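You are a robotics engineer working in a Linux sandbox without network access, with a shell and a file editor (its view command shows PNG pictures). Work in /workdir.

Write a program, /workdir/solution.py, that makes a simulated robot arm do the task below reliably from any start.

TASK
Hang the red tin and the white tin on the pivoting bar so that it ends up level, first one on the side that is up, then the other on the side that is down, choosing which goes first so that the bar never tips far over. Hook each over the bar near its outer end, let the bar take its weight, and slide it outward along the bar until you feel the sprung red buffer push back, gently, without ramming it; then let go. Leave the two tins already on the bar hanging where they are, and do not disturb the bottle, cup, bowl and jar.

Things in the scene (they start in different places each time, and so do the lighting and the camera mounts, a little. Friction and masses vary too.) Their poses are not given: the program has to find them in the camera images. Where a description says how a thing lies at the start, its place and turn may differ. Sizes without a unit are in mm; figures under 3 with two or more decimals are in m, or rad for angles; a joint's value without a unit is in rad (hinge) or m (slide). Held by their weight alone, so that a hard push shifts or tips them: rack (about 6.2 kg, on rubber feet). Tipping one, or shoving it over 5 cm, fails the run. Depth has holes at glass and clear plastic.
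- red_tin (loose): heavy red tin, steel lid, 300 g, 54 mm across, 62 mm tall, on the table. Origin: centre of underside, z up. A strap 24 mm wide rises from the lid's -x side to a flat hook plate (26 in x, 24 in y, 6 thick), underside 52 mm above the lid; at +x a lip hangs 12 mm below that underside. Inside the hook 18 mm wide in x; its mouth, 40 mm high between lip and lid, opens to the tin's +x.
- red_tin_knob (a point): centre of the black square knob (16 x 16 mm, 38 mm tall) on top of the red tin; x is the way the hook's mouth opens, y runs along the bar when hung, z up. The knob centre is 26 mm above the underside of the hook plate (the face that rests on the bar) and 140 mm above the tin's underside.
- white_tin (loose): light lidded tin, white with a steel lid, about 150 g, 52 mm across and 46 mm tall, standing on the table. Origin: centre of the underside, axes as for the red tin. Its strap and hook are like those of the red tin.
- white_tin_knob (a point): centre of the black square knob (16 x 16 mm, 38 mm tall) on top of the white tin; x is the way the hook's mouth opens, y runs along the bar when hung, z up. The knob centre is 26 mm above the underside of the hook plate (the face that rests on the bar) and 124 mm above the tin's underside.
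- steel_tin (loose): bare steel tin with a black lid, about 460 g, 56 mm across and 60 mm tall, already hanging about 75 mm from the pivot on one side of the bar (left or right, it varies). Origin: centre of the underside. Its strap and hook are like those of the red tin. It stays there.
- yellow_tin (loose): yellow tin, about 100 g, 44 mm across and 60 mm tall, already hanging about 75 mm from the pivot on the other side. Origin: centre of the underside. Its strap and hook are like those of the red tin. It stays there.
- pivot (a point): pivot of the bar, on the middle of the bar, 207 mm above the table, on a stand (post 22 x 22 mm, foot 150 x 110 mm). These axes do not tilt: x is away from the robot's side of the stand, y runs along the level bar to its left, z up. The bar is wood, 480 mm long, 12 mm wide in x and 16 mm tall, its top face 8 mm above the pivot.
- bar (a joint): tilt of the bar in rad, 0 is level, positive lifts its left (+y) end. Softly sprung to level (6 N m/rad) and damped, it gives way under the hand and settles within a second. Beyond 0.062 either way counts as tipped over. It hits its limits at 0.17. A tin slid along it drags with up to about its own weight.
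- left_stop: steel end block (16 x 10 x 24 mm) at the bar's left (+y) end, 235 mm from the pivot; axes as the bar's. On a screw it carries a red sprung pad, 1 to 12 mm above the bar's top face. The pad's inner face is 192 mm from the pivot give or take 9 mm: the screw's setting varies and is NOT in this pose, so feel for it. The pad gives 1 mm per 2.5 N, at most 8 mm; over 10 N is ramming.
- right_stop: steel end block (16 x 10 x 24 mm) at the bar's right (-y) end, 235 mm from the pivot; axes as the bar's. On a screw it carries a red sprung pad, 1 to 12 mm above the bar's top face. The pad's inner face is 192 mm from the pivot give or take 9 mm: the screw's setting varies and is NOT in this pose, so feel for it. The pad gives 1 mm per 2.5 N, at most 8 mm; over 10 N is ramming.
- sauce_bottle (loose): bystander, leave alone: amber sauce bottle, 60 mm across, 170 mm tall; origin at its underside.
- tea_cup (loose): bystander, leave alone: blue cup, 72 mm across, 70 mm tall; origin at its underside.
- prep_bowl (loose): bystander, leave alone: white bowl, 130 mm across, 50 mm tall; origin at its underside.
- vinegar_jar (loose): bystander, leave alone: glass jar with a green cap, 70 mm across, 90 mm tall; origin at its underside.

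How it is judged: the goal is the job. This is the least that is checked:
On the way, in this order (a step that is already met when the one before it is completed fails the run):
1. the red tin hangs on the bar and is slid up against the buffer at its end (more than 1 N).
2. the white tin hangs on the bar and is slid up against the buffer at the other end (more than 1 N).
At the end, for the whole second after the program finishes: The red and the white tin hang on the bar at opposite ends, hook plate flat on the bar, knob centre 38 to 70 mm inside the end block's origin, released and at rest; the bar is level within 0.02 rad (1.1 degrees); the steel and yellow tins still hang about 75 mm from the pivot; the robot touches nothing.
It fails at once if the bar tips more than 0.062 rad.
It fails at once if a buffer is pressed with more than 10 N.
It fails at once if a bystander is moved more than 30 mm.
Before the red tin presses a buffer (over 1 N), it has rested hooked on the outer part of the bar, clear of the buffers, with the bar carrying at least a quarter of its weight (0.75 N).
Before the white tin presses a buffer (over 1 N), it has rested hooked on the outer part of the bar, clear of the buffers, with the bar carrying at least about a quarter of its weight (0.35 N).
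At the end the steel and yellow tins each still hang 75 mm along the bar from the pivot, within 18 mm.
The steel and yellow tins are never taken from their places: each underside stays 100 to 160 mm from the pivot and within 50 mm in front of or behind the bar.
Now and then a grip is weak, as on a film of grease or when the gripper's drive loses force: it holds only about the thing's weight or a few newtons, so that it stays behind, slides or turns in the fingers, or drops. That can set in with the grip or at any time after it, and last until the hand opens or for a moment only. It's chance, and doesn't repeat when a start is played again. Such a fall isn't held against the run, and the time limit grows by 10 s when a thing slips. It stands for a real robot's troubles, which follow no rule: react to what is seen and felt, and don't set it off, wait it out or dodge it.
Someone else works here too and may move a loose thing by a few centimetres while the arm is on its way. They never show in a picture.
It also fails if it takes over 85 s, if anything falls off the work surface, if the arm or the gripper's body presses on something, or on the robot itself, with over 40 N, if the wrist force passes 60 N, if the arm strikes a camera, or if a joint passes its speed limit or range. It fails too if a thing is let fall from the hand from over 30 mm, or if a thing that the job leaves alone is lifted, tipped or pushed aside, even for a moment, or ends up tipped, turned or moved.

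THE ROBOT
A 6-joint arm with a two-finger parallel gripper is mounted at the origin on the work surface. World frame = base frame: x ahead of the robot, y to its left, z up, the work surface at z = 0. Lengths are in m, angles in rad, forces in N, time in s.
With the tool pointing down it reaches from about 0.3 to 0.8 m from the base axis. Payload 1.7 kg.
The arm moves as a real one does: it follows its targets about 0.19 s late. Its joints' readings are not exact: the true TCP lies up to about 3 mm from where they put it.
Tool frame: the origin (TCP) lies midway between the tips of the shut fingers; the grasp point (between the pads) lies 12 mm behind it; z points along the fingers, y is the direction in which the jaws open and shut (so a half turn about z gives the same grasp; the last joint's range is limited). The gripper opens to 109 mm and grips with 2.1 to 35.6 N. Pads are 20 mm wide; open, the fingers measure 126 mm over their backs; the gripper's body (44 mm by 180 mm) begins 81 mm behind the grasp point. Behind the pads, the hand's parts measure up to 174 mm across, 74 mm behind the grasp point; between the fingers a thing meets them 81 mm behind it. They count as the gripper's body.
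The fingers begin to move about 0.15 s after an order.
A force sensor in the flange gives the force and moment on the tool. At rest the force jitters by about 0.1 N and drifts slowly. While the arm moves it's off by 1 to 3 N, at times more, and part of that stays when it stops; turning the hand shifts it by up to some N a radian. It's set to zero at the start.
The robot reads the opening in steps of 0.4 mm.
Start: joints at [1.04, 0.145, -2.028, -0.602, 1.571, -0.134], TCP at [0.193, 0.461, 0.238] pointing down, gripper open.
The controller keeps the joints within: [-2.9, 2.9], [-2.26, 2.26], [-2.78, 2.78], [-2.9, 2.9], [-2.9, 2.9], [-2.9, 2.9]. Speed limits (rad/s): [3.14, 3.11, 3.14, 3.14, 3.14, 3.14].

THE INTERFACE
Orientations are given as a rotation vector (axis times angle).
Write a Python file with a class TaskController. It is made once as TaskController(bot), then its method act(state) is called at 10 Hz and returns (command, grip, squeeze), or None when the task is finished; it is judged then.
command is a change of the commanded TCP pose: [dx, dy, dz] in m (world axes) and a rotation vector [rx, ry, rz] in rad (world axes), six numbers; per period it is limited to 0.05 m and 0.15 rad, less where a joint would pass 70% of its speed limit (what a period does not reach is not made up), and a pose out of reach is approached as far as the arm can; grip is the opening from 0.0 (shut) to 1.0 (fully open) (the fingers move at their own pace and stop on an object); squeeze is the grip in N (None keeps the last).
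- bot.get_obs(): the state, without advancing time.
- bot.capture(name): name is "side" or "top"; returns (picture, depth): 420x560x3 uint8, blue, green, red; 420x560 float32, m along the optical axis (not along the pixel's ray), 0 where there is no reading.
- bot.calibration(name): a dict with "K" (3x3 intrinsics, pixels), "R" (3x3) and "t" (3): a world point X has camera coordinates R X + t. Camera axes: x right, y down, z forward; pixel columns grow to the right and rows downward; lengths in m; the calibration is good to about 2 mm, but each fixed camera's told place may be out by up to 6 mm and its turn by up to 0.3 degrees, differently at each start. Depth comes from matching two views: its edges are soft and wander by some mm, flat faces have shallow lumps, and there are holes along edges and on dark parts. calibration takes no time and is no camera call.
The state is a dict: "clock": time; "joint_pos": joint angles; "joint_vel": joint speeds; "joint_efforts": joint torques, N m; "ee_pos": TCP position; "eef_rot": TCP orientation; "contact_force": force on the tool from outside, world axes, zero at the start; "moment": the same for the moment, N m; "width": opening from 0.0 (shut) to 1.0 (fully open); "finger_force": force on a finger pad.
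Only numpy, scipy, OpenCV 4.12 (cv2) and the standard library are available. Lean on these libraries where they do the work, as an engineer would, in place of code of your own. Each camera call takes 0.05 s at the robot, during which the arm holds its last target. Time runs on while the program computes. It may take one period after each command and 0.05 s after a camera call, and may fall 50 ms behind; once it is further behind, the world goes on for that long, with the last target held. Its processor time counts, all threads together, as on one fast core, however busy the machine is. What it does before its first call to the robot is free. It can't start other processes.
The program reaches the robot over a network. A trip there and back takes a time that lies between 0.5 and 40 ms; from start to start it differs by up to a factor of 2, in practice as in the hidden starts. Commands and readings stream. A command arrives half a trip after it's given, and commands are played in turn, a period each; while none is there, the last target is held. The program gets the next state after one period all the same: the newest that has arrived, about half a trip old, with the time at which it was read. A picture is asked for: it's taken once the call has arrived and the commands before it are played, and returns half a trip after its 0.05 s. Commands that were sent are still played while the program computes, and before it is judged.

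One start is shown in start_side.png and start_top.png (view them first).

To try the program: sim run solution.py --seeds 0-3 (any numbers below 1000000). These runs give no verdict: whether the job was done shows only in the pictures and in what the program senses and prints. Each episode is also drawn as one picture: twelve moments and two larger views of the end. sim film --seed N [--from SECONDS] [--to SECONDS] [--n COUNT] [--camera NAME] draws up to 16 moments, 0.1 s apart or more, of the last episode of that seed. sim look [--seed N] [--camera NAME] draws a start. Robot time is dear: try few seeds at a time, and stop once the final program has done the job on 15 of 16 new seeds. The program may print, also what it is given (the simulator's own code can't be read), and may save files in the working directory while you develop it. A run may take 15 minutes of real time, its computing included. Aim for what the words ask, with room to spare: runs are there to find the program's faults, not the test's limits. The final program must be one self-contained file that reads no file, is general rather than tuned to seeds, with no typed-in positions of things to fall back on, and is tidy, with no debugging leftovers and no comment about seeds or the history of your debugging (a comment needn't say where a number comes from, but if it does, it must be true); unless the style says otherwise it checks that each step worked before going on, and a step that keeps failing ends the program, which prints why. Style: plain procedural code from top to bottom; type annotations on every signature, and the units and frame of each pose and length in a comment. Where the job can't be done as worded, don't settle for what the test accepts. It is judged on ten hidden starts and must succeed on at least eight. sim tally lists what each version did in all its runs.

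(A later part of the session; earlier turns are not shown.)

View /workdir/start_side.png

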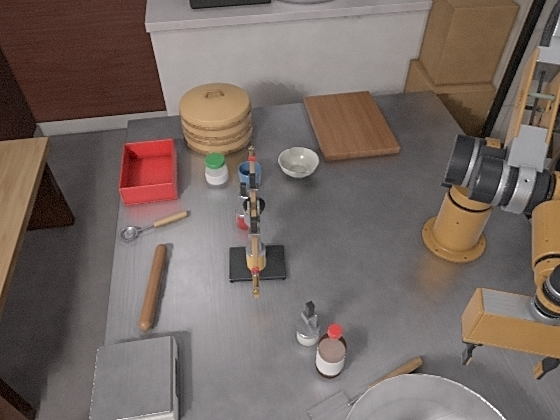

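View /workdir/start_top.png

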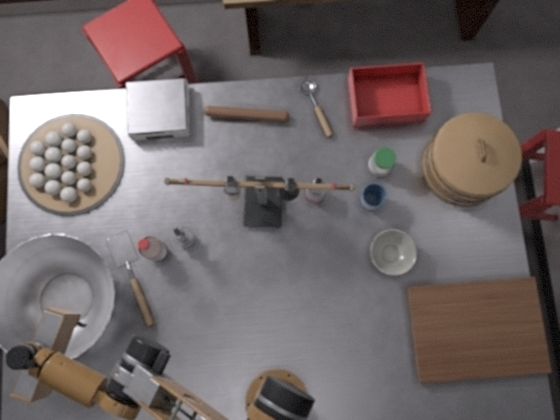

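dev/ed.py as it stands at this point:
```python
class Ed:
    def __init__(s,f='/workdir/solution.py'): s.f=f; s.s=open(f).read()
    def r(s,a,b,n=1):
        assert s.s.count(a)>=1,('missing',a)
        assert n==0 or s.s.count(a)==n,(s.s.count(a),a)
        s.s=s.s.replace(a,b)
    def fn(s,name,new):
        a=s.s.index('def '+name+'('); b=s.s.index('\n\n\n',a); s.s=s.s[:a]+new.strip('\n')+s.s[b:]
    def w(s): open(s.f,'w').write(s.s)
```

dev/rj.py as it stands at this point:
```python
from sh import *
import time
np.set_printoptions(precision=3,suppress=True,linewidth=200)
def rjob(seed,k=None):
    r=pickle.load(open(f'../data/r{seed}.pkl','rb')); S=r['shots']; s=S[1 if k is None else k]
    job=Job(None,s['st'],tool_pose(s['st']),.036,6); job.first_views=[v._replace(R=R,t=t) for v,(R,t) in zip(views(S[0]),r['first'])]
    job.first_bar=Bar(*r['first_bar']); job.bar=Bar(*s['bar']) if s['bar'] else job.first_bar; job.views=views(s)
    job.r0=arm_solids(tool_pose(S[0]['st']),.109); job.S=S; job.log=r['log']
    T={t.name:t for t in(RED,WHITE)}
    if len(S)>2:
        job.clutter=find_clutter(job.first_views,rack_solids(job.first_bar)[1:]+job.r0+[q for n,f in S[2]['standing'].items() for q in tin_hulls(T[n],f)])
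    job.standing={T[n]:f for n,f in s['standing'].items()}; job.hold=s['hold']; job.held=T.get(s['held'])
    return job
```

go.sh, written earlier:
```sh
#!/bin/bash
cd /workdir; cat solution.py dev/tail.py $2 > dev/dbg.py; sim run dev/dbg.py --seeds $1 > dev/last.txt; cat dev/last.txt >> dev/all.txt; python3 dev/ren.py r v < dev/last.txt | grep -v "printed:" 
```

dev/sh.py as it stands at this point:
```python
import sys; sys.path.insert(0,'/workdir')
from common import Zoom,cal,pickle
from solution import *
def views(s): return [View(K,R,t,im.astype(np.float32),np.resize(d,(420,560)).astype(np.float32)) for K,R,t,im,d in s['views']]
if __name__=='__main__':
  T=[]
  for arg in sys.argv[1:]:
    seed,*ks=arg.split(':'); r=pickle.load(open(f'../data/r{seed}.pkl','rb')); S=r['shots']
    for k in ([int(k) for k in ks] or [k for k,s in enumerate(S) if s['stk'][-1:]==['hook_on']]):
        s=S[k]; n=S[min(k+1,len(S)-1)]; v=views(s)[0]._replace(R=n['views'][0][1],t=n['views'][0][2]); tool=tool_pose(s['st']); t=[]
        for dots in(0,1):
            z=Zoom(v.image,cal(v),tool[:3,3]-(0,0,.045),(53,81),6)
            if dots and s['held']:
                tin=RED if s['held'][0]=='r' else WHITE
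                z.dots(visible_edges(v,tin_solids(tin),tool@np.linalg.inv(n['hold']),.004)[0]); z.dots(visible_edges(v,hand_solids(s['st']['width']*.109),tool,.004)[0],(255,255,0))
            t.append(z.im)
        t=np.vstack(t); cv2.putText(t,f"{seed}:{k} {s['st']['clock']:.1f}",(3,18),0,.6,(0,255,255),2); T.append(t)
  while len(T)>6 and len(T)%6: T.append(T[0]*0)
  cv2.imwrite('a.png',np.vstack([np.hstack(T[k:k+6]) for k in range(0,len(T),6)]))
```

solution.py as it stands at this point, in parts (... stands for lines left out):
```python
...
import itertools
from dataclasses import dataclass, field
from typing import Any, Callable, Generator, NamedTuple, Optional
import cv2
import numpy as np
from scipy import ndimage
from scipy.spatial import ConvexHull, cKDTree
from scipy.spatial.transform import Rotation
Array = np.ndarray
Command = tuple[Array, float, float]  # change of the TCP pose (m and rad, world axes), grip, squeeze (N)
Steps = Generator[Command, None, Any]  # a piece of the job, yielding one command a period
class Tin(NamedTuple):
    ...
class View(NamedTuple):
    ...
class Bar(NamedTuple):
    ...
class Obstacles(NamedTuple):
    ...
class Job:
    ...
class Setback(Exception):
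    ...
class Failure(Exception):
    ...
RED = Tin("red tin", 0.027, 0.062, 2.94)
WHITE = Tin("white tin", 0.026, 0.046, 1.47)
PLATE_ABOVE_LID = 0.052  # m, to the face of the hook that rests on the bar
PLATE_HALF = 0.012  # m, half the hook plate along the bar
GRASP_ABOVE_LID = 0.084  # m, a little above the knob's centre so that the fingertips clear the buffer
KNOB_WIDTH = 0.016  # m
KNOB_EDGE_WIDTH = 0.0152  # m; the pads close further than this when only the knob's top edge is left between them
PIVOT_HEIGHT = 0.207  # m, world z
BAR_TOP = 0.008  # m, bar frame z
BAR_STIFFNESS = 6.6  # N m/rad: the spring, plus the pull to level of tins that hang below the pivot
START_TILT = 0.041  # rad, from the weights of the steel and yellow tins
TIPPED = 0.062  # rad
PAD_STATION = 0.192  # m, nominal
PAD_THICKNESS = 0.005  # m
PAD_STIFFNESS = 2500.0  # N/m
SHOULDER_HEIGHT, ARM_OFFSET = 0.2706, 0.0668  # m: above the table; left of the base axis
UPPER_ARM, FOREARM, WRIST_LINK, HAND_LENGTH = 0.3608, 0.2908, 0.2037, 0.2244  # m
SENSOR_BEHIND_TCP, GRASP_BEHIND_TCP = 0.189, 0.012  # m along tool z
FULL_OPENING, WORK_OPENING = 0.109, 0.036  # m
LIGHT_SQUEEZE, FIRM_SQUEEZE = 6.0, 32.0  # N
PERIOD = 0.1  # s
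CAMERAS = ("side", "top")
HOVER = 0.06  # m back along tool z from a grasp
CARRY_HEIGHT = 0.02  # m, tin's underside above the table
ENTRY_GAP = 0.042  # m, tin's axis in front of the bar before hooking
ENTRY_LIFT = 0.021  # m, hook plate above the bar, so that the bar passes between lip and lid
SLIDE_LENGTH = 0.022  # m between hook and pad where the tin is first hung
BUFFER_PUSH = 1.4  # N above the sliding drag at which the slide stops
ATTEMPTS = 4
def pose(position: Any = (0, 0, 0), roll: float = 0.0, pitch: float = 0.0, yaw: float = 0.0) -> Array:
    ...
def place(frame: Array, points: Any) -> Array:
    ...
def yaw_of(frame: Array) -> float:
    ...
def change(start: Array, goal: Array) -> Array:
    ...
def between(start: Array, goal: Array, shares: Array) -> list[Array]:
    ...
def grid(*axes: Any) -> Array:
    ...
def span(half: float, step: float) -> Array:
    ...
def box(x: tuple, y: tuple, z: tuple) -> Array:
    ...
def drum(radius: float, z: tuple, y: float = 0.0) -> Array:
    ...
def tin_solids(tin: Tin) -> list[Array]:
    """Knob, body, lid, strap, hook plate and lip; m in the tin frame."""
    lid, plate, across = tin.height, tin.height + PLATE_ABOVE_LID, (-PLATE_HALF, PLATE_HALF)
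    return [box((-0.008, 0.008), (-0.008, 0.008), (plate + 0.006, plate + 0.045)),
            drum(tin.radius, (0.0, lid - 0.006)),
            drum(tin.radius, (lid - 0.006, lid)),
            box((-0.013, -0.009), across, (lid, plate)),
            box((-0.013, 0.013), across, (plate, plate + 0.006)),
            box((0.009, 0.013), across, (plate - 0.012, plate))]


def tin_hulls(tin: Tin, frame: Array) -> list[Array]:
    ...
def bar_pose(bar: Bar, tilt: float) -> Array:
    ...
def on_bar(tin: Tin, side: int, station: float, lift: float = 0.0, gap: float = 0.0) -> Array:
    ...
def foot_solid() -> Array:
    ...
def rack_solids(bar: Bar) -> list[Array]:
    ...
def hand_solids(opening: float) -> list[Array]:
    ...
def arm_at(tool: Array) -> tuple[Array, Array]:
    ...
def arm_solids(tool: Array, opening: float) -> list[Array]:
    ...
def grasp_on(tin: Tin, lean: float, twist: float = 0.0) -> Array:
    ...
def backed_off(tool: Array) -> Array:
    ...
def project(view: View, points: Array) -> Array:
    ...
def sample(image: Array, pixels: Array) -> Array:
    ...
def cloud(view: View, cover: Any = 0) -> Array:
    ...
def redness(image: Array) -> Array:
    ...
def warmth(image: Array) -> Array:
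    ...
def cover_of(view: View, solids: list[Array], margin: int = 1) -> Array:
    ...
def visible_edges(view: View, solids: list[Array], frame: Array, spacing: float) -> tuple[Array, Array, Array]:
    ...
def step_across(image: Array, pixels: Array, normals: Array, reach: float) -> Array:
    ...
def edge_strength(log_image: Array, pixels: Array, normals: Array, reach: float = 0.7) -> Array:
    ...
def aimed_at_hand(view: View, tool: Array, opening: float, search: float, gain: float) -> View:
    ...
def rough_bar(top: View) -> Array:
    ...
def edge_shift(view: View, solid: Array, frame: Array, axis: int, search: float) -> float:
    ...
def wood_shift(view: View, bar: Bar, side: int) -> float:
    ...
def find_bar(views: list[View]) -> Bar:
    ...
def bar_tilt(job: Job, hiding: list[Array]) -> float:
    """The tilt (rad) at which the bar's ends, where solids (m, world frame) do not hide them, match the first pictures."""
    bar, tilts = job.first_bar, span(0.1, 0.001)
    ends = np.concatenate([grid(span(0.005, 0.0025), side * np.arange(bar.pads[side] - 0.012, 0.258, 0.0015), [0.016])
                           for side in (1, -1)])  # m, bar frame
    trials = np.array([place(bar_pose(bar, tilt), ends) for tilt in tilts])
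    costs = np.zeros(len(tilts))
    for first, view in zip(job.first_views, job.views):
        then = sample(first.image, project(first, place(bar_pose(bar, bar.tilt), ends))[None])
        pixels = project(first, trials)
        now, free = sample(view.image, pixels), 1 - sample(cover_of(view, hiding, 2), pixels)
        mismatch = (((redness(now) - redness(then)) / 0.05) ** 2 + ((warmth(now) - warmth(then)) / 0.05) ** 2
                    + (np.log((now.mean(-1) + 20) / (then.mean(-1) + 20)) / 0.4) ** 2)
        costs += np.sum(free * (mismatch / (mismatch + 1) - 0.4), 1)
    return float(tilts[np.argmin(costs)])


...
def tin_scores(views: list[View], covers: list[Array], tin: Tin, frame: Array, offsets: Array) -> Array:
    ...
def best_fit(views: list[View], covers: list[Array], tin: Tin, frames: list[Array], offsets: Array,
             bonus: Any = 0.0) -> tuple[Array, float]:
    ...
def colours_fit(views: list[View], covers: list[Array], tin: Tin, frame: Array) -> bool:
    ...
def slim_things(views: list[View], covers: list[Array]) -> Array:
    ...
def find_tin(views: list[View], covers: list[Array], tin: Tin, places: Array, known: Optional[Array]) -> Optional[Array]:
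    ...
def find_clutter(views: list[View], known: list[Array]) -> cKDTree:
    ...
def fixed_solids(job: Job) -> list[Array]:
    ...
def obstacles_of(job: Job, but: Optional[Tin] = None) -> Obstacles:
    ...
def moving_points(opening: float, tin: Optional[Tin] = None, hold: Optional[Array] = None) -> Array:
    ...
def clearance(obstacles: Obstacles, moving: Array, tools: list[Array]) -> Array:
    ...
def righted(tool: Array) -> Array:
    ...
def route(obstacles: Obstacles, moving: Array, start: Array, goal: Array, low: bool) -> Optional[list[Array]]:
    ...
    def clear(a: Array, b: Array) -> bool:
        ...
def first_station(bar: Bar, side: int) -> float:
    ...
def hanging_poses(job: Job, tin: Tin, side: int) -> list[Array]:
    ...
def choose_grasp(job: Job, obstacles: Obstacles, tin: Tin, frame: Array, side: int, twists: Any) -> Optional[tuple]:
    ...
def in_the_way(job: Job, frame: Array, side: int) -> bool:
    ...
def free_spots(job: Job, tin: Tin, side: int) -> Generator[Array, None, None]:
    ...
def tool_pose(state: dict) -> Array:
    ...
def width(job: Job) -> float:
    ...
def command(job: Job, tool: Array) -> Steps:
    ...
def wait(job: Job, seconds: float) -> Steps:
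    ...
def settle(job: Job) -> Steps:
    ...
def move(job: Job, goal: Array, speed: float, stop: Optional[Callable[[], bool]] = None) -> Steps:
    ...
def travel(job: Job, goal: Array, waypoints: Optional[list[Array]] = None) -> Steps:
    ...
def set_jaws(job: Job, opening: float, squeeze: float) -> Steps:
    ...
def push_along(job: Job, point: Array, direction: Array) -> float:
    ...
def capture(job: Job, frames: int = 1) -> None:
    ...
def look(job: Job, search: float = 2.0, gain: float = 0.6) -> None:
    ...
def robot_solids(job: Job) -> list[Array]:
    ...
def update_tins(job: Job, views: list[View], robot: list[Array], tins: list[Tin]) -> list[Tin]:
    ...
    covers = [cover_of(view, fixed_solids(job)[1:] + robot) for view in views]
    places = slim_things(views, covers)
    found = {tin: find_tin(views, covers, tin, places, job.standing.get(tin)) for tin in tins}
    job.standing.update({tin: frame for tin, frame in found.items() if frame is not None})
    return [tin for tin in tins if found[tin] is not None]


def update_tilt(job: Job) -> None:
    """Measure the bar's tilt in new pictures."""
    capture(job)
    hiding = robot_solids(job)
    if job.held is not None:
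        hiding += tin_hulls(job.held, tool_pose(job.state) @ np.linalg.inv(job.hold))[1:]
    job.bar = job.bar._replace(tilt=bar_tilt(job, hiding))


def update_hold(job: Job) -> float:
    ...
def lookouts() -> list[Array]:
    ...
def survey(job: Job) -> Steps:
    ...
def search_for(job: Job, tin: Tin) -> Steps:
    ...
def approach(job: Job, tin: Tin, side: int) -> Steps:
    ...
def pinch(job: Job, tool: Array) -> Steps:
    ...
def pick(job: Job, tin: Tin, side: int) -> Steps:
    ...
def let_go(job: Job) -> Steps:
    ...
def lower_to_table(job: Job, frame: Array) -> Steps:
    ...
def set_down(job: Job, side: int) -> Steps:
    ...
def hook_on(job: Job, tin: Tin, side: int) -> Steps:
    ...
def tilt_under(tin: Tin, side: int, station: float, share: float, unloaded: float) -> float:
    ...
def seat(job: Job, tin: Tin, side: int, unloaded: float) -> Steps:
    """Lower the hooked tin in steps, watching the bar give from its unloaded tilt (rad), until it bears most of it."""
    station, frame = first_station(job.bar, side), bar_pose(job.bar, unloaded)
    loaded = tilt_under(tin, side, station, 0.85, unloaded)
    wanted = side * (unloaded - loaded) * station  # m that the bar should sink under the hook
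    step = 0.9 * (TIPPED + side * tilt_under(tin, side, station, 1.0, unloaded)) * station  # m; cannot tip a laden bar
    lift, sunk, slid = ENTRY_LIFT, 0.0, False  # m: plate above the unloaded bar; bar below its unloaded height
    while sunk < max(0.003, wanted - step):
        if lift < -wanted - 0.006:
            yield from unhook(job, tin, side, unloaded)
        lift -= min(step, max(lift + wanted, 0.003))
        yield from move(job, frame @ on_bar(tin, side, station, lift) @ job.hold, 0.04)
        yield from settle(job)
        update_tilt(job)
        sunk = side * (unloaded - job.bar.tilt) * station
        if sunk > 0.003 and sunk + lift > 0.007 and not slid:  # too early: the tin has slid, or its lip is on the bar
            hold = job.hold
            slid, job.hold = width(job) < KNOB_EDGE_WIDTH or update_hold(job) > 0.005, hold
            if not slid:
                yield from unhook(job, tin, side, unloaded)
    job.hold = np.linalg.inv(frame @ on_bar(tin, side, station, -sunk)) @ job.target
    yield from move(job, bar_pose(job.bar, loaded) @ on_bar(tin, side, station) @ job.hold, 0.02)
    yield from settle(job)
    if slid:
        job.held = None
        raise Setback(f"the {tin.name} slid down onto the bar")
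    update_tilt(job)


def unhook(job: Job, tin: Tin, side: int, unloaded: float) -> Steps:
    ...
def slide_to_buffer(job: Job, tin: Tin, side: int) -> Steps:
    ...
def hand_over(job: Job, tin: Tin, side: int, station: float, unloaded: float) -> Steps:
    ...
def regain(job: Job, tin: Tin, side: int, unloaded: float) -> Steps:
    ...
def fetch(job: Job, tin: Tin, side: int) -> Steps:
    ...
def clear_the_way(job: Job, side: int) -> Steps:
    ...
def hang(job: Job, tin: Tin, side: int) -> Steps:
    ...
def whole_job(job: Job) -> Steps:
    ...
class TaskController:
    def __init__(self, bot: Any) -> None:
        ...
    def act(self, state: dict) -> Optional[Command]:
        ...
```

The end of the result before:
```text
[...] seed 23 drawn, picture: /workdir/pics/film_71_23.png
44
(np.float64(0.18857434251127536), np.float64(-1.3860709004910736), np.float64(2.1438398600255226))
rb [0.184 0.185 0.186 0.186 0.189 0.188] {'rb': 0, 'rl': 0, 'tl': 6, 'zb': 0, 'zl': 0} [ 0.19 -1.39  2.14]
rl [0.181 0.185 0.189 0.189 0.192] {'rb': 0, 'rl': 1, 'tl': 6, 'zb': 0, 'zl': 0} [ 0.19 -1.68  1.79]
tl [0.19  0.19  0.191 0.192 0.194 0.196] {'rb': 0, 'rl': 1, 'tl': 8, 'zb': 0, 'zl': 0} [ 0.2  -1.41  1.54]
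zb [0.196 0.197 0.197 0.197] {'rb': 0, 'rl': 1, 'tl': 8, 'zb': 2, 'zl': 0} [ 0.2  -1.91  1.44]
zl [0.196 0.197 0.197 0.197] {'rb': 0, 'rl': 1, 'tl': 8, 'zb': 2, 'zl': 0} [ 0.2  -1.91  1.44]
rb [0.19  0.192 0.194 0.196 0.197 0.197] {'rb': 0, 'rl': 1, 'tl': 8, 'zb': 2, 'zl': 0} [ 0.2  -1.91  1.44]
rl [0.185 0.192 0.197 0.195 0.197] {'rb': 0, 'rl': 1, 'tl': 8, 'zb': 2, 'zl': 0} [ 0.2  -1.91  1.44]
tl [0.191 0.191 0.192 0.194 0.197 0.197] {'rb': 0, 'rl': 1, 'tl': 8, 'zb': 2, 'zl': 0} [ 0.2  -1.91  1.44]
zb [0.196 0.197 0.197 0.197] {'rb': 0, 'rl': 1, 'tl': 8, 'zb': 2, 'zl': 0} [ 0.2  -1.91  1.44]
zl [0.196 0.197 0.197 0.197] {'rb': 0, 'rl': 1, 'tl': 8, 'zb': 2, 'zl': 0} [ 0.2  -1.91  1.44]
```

```bash
cd /workdir/dev; python3 - <<'E'
from ed import Ed
e=Ed()
e.r("""            drum(tin.radius, (0.0, lid - 0.006)),
            drum(tin.radius, (lid - 0.006, lid)),""","""            drum(tin.radius, (0.0, lid - 0.008)),
            drum(tin.radius + 0.001, (lid - 0.008, lid)),""")
e.r("    return float(tilts[np.argmin(costs)])","    job.costs = costs\n    return float(tilts[np.argmin(costs)])")
e.w()
E
cat > t13.py <<'E'
from rj import *
rows=[]
for seed in (23,28,25,4,20,26,21,22,27,7,3,11,1):
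    job=rjob(seed); o=[]
    for k,s in enumerate(job.S):
        if s['stk'][-1:] in(['seat'],['hand_over'],['hook_on']):
            job.views=views(s); job.state=s['st']; job.held={t.name:t for t in(RED,WHITE)}.get(s['held']); job.hold=s['hold']
            hid=robot_solids(job)+(tin_hulls(job.held,tool_pose(job.state)@np.linalg.inv(job.hold))[1:] if job.held else [])
            t=bar_tilt(job,hid); c=job.costs; T=span(.1,.001); mg=c[abs(T-t)>.02].min()-c.min(); o.append((mg,t,k,c.min()))
            rows.append((mg,seed,k,c))
    print(seed,[(round(float(m)),t,k,round(float(cm))) for m,t,k,cm in sorted(o)[:3]])
rows.sort(key=lambda r:r[0]); T=[]
for mg,seed,k,c in rows[:6]:
    job=rjob(seed,k); b=job.first_bar; t=[]
    for sd in (1,-1):
        t.append(np.hstack([Zoom(v.image,cal(job.first_views[0]),place(bar_pose(b,0),(0,sd*.215,.016)),(31,61),5).im for v in(job.first_views[0],job.views[0])]))
    pl=np.zeros((200,310,3),np.uint8); cv2.polylines(pl,[np.c_[np.linspace(0,300,201),190-(c-c.min())*.6].astype(np.int32)],False,(255,255,255)); cv2.putText(pl,f'{seed}:{k}',(0,14),0,.5,(0,255,255))
    T.append(np.vstack(t+[pl]))
cv2.imwrite('a.png',np.hstack(T))
E
OMP_NUM_THREADS=1 python3 t13.py
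```

View /workdir/dev/a.png

```text
23 [(63, -0.005, 15, -21), (65, -0.004, 13, -92), (65, -0.012, 14, -89)]
28 [(47, -0.036000000000000004, 17, -86), (47, -0.037, 16, -85), (58, -0.003, 20, -93)]
25 [(49, -0.017, 21, -82), (49, -0.042, 20, -83), (50, -0.042, 19, -84)]
4 [(47, -0.041, 18, -55), (49, -0.041, 19, -52), (56, -0.014, 21, -74)]
20 [(29, 0.002, 22, -20), (37, 0.036000000000000004, 19, -20), (45, 0.037, 18, -47)]
26 [(31, 0.01, 20, -30), (31, 0.045, 18, -34), (31, 0.01, 21, -40)]
21 [(24, 0.038, 18, -19), (29, 0.038, 17, -26), (35, 0.003, 21, -29)]
22 [(23, 0.009000000000000001, 21, -67), (32, 0.017, 19, -95), (32, 0.009000000000000001, 20, -99)]
27 [(22, -0.031, 20, -56), (23, -0.031, 19, -56), (24, 0.0, 21, -67)]
7 [(48, 0.004, 15, -97), (51, -0.031, 13, -105), (51, 0.0, 14, -100)]
3 [(44, -0.042, 13, -61), (49, -0.042, 14, -63), (53, -0.011, 17, -74)]
11 [(5, -0.001, 16, -28), (19, 0.038, 13, -36), (22, 0.039, 12, -45)]
1 [(39, -0.045, 13, -17), (44, -0.017, 17, -32), (50, -0.015, 16, -31)]
```

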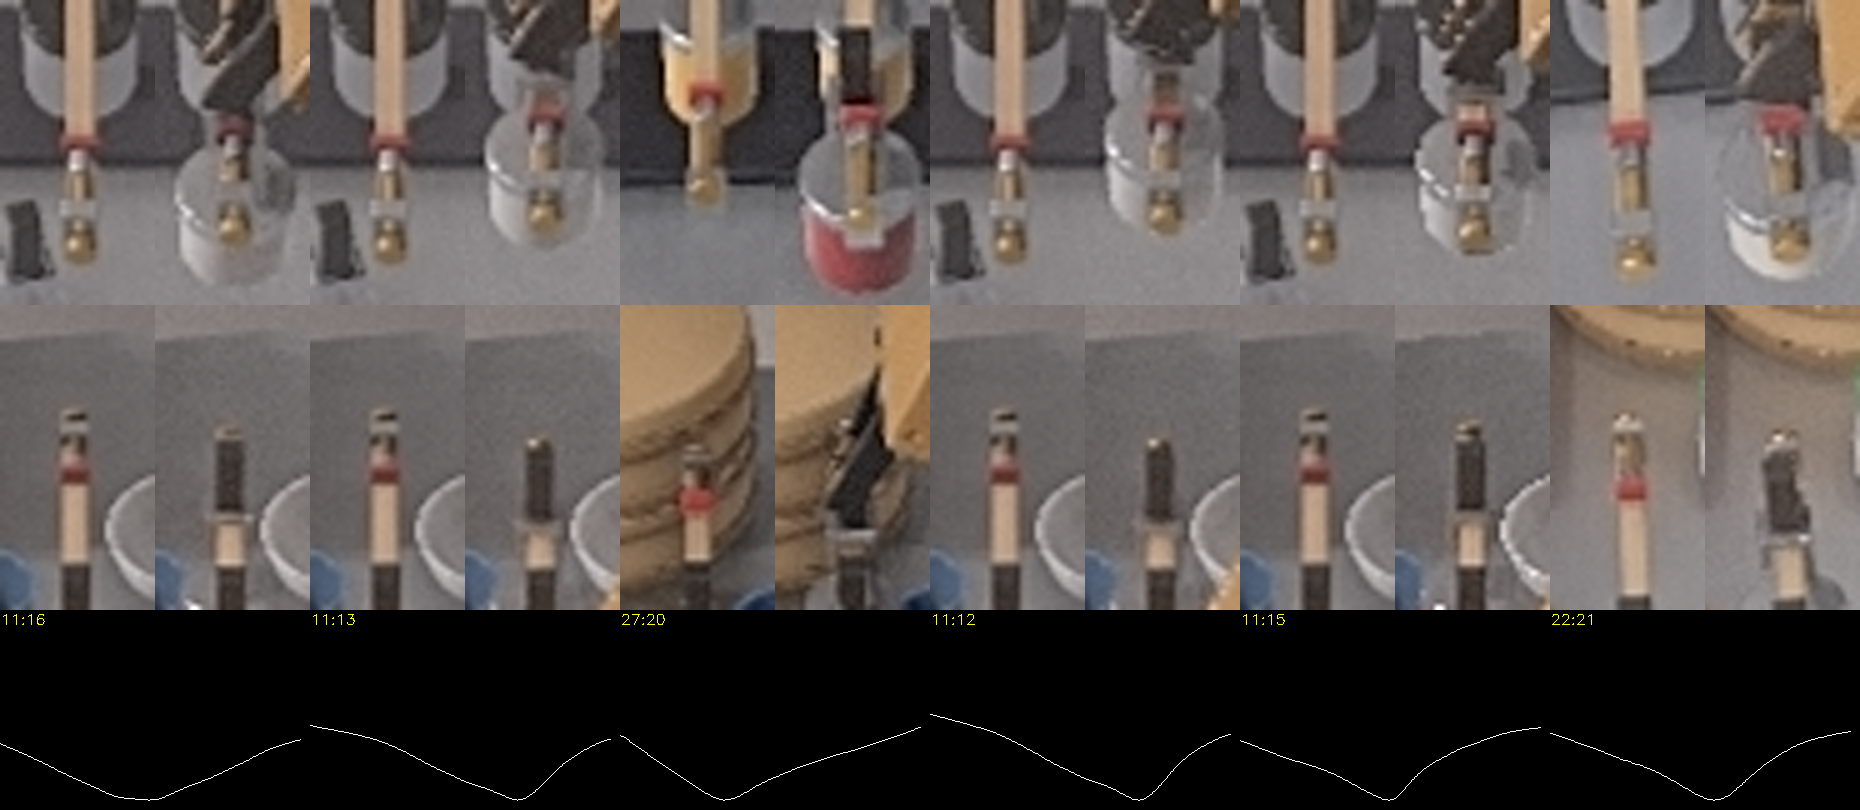

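```bash
cd /workdir/dev; python3 - <<'E'
from ed import Ed
e=Ed()
e.r("    job.costs = costs\n","")
e.r("    job.hold = job.hold @ np.linalg.inv(tool_pose(job.state)) @ job.target  # allows for the arm's standing error\n","")
e.r("    bonus = -0.15 * abs(swings)[:, None] - 1.0 * abs(shifts[:, 2])\n","    bonus = -0.03 * (swings != 0)[:, None] - 0.02 * (abs(shifts[:, 2]) > 0.005)  # only clear evidence counts\n")
e.r("noise = slid if abs(slid) < 0.0045 else","noise = slid if slid < 0.006 else")
e.r('''    hiding = robot_solids(job)
''','''    frame = bar_pose(job.bar, job.bar.tilt)
    hiding = robot_solids(job) + [tin_hulls(tin, frame @ spot)[1] for tin, spot in job.hung.items()]
''')
e.r("hiding += tin_hulls(job.held, tool_pose(job.state) @ np.linalg.inv(job.hold))[1:]","hiding.append(tin_hulls(job.held, tool_pose(job.state) @ np.linalg.inv(job.hold))[1])")
e.w()
E
cat > probe.py <<'E'
_seat=seat
def seat(job,tin,side,unloaded):
    st=first_station(job.bar,side); fr=bar_pose(job.bar,unloaded); inward=fr[:3,0]
    c=fr@on_bar(tin,side,st,.006)@job.hold
    yield from move(job,c,.03); yield from settle(job)
    hook=place(np.linalg.inv(job.hold),(0,0,tin.height+.045)); rest=push_along(job,hook,inward); res=[]
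    for sg in(1,-1):
        for k in range(1,40):
            yield from command(job,pose(sg*k*.0002*inward)@c)
            if abs(push_along(job,hook,inward)-rest)>.5: break
        res.append((job.state['ee_pos']-c[:3,3])@inward*1e3)
        yield from move(job,c,.02); yield from settle(job)
    print('PROBE',tin.name,side,'lean %.2f'%job.hold[0,2],np.round(res,1),'centre %.1f'%np.mean(res))
    yield from move(job,fr@on_bar(tin,side,st,ENTRY_LIFT)@job.hold,.04)
    yield from _seat(job,tin,side,unloaded)
E
./go.sh 23,28,29,30 dev/probe.py | grep -E "seed|tin:|PROBE|done|stop|wood_s|update_hold|peaks"
```

```text
seed 23: ran (62.58 s, 1.72 s of it while the program computed)
  peaks (forces smoothed over 0.04 s; joint_speed as a share of its limit): {'wrist_N': 6.77, 'joint_speed': 0.28}; upsets: ['red_tin was moved 27 mm at 4.2 s']
      9.8        . update_hold (0.18s) slid 0.0 score 0.16 moved [-1.3 -0.  -0. ] pitch -0.00
     12.2        . update_hold (0.17s) slid 0.0 score 0.21 moved [-0.2  0.1 -0. ] pitch -0.00
     12.2        . wood_shift (0.00s) 2.5
    PROBE red tin 1 lean 0.44 [ 1.6 -4.4] centre -1.4
    red tin: felt the buffer push back with 2.8 N
     38.0        . update_hold (0.19s) slid 0.0 score 0.17 moved [-0.  0. -0.] pitch -0.00
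     40.7        . update_hold (0.18s) slid 0.0 score 0.17 moved [ 0.  -0.1 -0. ] pitch -0.00
     40.7        . wood_shift (0.01s) -5.2
    PROBE white tin -1 lean 0.30 [ 1.5 -4.2] centre -1.3
    white tin: felt the buffer push back with 2.7 N
    done: both tins hang and the bar is tilted by -0.002 rad
seed 28: ran (63.57 s, 1.71 s of it while the program computed)
  peaks (forces smoothed over 0.04 s; joint_speed as a share of its limit): {'wrist_N': 4.47, 'joint_speed': 0.32}
      8.7        . update_hold (0.20s) slid 0.0 score 0.18 moved [-2.3  0.   0. ] pitch 0.00
     13.7        . update_hold (0.20s) slid 0.0 score 0.22 moved [-1.8 -0.   0. ] pitch 0.00
     13.7        . wood_shift (0.00s) -1.2
    PROBE red tin 1 lean 0.44 [ 2.2 -2.7] centre -0.3
    red tin: felt the buffer push back with 2.9 N
     38.8        . update_hold (0.16s) slid 0.0 score 0.19 moved [-1.2 -0.  -0. ] pitch -0.00
     42.4        . update_hold (0.19s) slid 0.0 score 0.20 moved [-1. -0.  0.] pitch 0.00
     42.4        . wood_shift (0.01s) -1.2
    PROBE white tin -1 lean 0.44 [ 1.5 -4.9] centre -1.7
    white tin: felt the buffer push back with 2.9 N
    done: both tins hang and the bar is tilted by 0.007 rad
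seed 29: stopped at 85.00 s: out of time (85.0 s, 2.75 s of it while the program computed)
  peaks (forces smoothed over 0.04 s; joint_speed as a share of its limit): {'wrist_N': 7.2, 'joint_speed': 0.43}
      8.6        . update_hold (0.19s) slid 0.0 score 0.17 moved [ 0.5 -0.   0. ] pitch 0.00
     11.1        . update_hold (0.18s) slid 0.0 score 0.24 moved [ 0.  0. -0.] pitch 0.00
     11.1        . wood_shift (0.00s) 0.0
    PROBE red tin 1 lean 0.57 [ 1.5 -4.7] centre -1.6
    red tin: felt the buffer push back with 2.8 N
     41.8        . update_hold (0.16s) slid 0.0 score 0.17 moved [ 2. -0.  0.] pitch -0.00
     49.6        . update_hold (0.18s) slid 0.0 score 0.19 moved [-0.3  0.  -0. ] pitch -0.00
     51.9        . update_hold (0.18s) slid 0.0 score 0.13 moved [ 0.8 -0.1 -0. ] pitch -0.00
     51.9        . wood_shift (0.00s) -0.8
    white tin: the hook met the bar instead of passing over it
     63.7        . update_hold (0.18s) slid 0.0 score 0.13 moved [2. 0. 0.] pitch 0.00
     65.5        . update_hold (0.19s) slid 0.0 score 0.14 moved [ 1.  -0.1 -0. ] pitch 0.00
     65.5        . wood_shift (0.01s) 0.2
    white tin: the hook met the bar instead of passing over it
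     76.4        . update_hold (0.24s) slid 0.0 score 0.10 moved [ 1.8 -0.   0. ] pitch -0.00
     78.0        . update_hold (0.18s) slid 0.0 score 0.11 moved [ 1.  -0.1 -0. ] pitch -0.00
     78.0        . wood_shift (0.00s) -0.2
    white tin: the hook met the bar instead of passing over it
seed 30: ran (75.68 s, 1.99 s of it while the program computed)
  peaks (forces smoothed over 0.04 s; joint_speed as a share of its limit): {'wrist_N': 4.2, 'joint_speed': 0.45}
      9.8        . update_hold (0.13s) slid 0.0 score 0.17 moved [-0.8  0.  -0. ] pitch -0.00
     23.9        . update_hold (0.18s) slid 0.0 score 0.22 moved [-0.  0. -0.] pitch -0.00
     26.2        . update_hold (0.18s) slid 0.0 score 0.24 moved [-1.5 -0.2 -0. ] pitch -0.00
     26.2        . wood_shift (0.01s) -1.0
    PROBE red tin -1 lean 0.44 [ 2.3 -3.5] centre -0.6
    red tin: felt the buffer push back with 2.6 N
     53.9        . update_hold (0.17s) slid 0.0 score 0.12 moved [-3.5 -0.  -0. ] pitch -0.00
     56.0        . update_hold (0.18s) slid 0.0 score 0.16 moved [ 0.7  0.1 -0. ] pitch -0.00
     56.0        . wood_shift (0.00s) 1.2
    PROBE white tin 1 lean 0.30 [ 1.8 -4.3] centre -1.2
    white tin: felt the buffer push back with 3.0 N
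    done: both tins hang and the bar is tilted by 0.001 rad
seed 23 drawn, picture: /workdir/pics/film_75_23.png
seed 28 drawn, picture: /workdir/pics/film_75_28.png
seed 29 drawn, picture: /workdir/pics/film_75_29.png
seed 30 drawn, picture: /workdir/pics/film_75_30.png
```

```bash
cd /workdir/dev; sed -n '/^seed 29: /,/^seed 30: /p' last.txt | grep -v "update_tilt"; ls -la ../data/g*; mv ../data/g*.pkl ../data/r29.pkl; cat > t14.py <<'E'
from rj import *
job=rjob(29); T=[]
for k,s in enumerate(job.S):
    if k==0 or (s['stk'][-1] in('approach',) and s['st']['clock']>30):
        f=(job.S[2] if k==0 else job.S[k+1])['standing'].get('white tin',s['standing'].get('white tin')); V=job.first_views if k==0 else views(s)
        t=[]
        for v in V:
            z=Zoom(v.image,cal(v),f[:3,3]+(0,0,.075),(45,65),7); t.append(z.im)
        T.append(np.vstack(t))
cv2.imwrite('b.png',np.hstack(T))
E
python3 t14.py; python3 sh.py 29
```

View /workdir/dev/b.png

View /workdir/dev/a.png

```text
seed 29: stopped at 85.00 s: out of time (85.0 s, 2.75 s of it while the program computed)
  peaks (forces smoothed over 0.04 s; joint_speed as a share of its limit): {'wrist_N': 7.2, 'joint_speed': 0.43}
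  printed:
      2.8        . find_bar (0.06s) [ 0.5368 -0.1095 -0.0715  0.041 ][0.1821 0.1926]
      2.8        . update_tins (0.99s) red tin [0.5178 0.1915] 16 white tin [ 0.4508 -0.2225] -23
      0.0-  2.8 survey ->  
      5.4         . update_tins (0.18s) red tin [0.5178 0.1925] 16 white tin [ 0.4508 -0.2215] -23
      2.8-  5.4  approach -> [0.6 0.  1. ] 
      5.4-  7.3  pinch -> 0.006 w 15.9
      8.6        . update_hold (0.19s) slid 0.0 score 0.17 moved [ 0.5 -0.   0. ] pitch 0.00
      2.8-  8.6 pick -> 1.0 
      8.6        . route (0.04s) 3 legs maxz 0.27
     11.1        . update_hold (0.18s) slid 0.0 score 0.24 moved [ 0.  0. -0.] pitch 0.00
     11.1        . wood_shift (0.00s) 0.0
      8.6- 12.6 hook_on ->  
    PROBE red tin 1 lean 0.57 [ 1.5 -4.7] centre -1.6
     18.9- 24.5 seat ->  
    red tin: felt the buffer push back with 2.8 N
     24.5- 29.2 slide_to_buffer -> 0.17 
     29.2- 32.0 hand_over ->  
     33.9         . update_tins (0.16s) white tin [ 0.4508 -0.2195] -23
     32.0- 33.9  approach -> [0.45 0.   1.  ] 
     33.9- 35.7  pinch -> 0.49 w 21.4
     36.1- 38.0  pinch -> 0.393 w 20.7
     38.4- 40.6  pinch -> 0.131 w 17.7
     41.8        . update_hold (0.16s) slid 0.0 score 0.17 moved [ 2. -0.  0.] pitch -0.00
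     32.0- 41.8 pick -> 0.0 
     41.8        . route (0.03s) 3 legs maxz 0.14
     41.8- 45.7 set_down ->  
     46.3         . update_tins (0.14s) white tin [ 0.4515 -0.2187] -4
     45.7- 46.3  approach -> [0.45 0.   1.  ] 
     46.3- 48.3  pinch -> 0.03 w 16.3
     49.6        . update_hold (0.18s) slid 0.0 score 0.19 moved [-0.3  0.  -0. ] pitch -0.00
     45.7- 49.6 pick -> 1.0 
     49.6        . route (0.04s) 3 legs maxz 0.26
     51.9        . update_hold (0.18s) slid 0.0 score 0.13 moved [ 0.8 -0.1 -0. ] pitch -0.00
     51.9        . wood_shift (0.00s) -0.8
    white tin: the hook met the bar instead of passing over it
     54.7        . route (0.04s) 3 legs maxz 0.26
     54.7- 58.9 set_down ->  
     59.5         . update_tins (0.47s) white tin [ 0.4678 -0.2665] -9
     60.6         . update_tins (0.12s) white tin [ 0.4678 -0.2655] -9
     58.9- 60.6  approach -> [0.45 0.   1.  ] 
     60.6- 62.5  pinch -> 0.054 w 16.6
     63.7        . update_hold (0.18s) slid 0.0 score 0.13 moved [2. 0. 0.] pitch 0.00
     58.9- 63.7 pick -> 1.0 
     63.7        . route (0.03s) 3 legs maxz 0.26
     65.5        . update_hold (0.19s) slid 0.0 score 0.14 moved [ 1.  -0.1 -0. ] pitch 0.00
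     65.5        . wood_shift (0.01s) 0.2
    white tin: the hook met the bar instead of passing over it
     68.0        . route (0.04s) 3 legs maxz 0.26
     68.0- 72.3 set_down ->  
     73.0         . update_tins (0.49s) white tin [ 0.4756 -0.2664] -6
     72.3- 73.0  approach -> [0.45 0.   1.  ] 
     73.0- 75.0  pinch -> 0.03 w 16.3
     76.4        . update_hold (0.24s) slid 0.0 score 0.10 moved [ 1.8 -0.   0. ] pitch -0.00
     72.3- 76.4 pick -> 1.0 
     76.4        . route (0.04s) 3 legs maxz 0.26
     78.0        . update_hold (0.18s) slid 0.0 score 0.11 moved [ 1.  -0.1 -0. ] pitch -0.00
     78.0        . wood_shift (0.00s) -0.2
    white tin: the hook met the bar instead of passing over it
     80.8        . route (0.04s) 3 legs maxz 0.26
seed 30: ran (75.68 s, 1.99 s of it while the program computed)
-rw-r--r-- 1 agent agent 46126977 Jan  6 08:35 ../data/g431652.pkl
```

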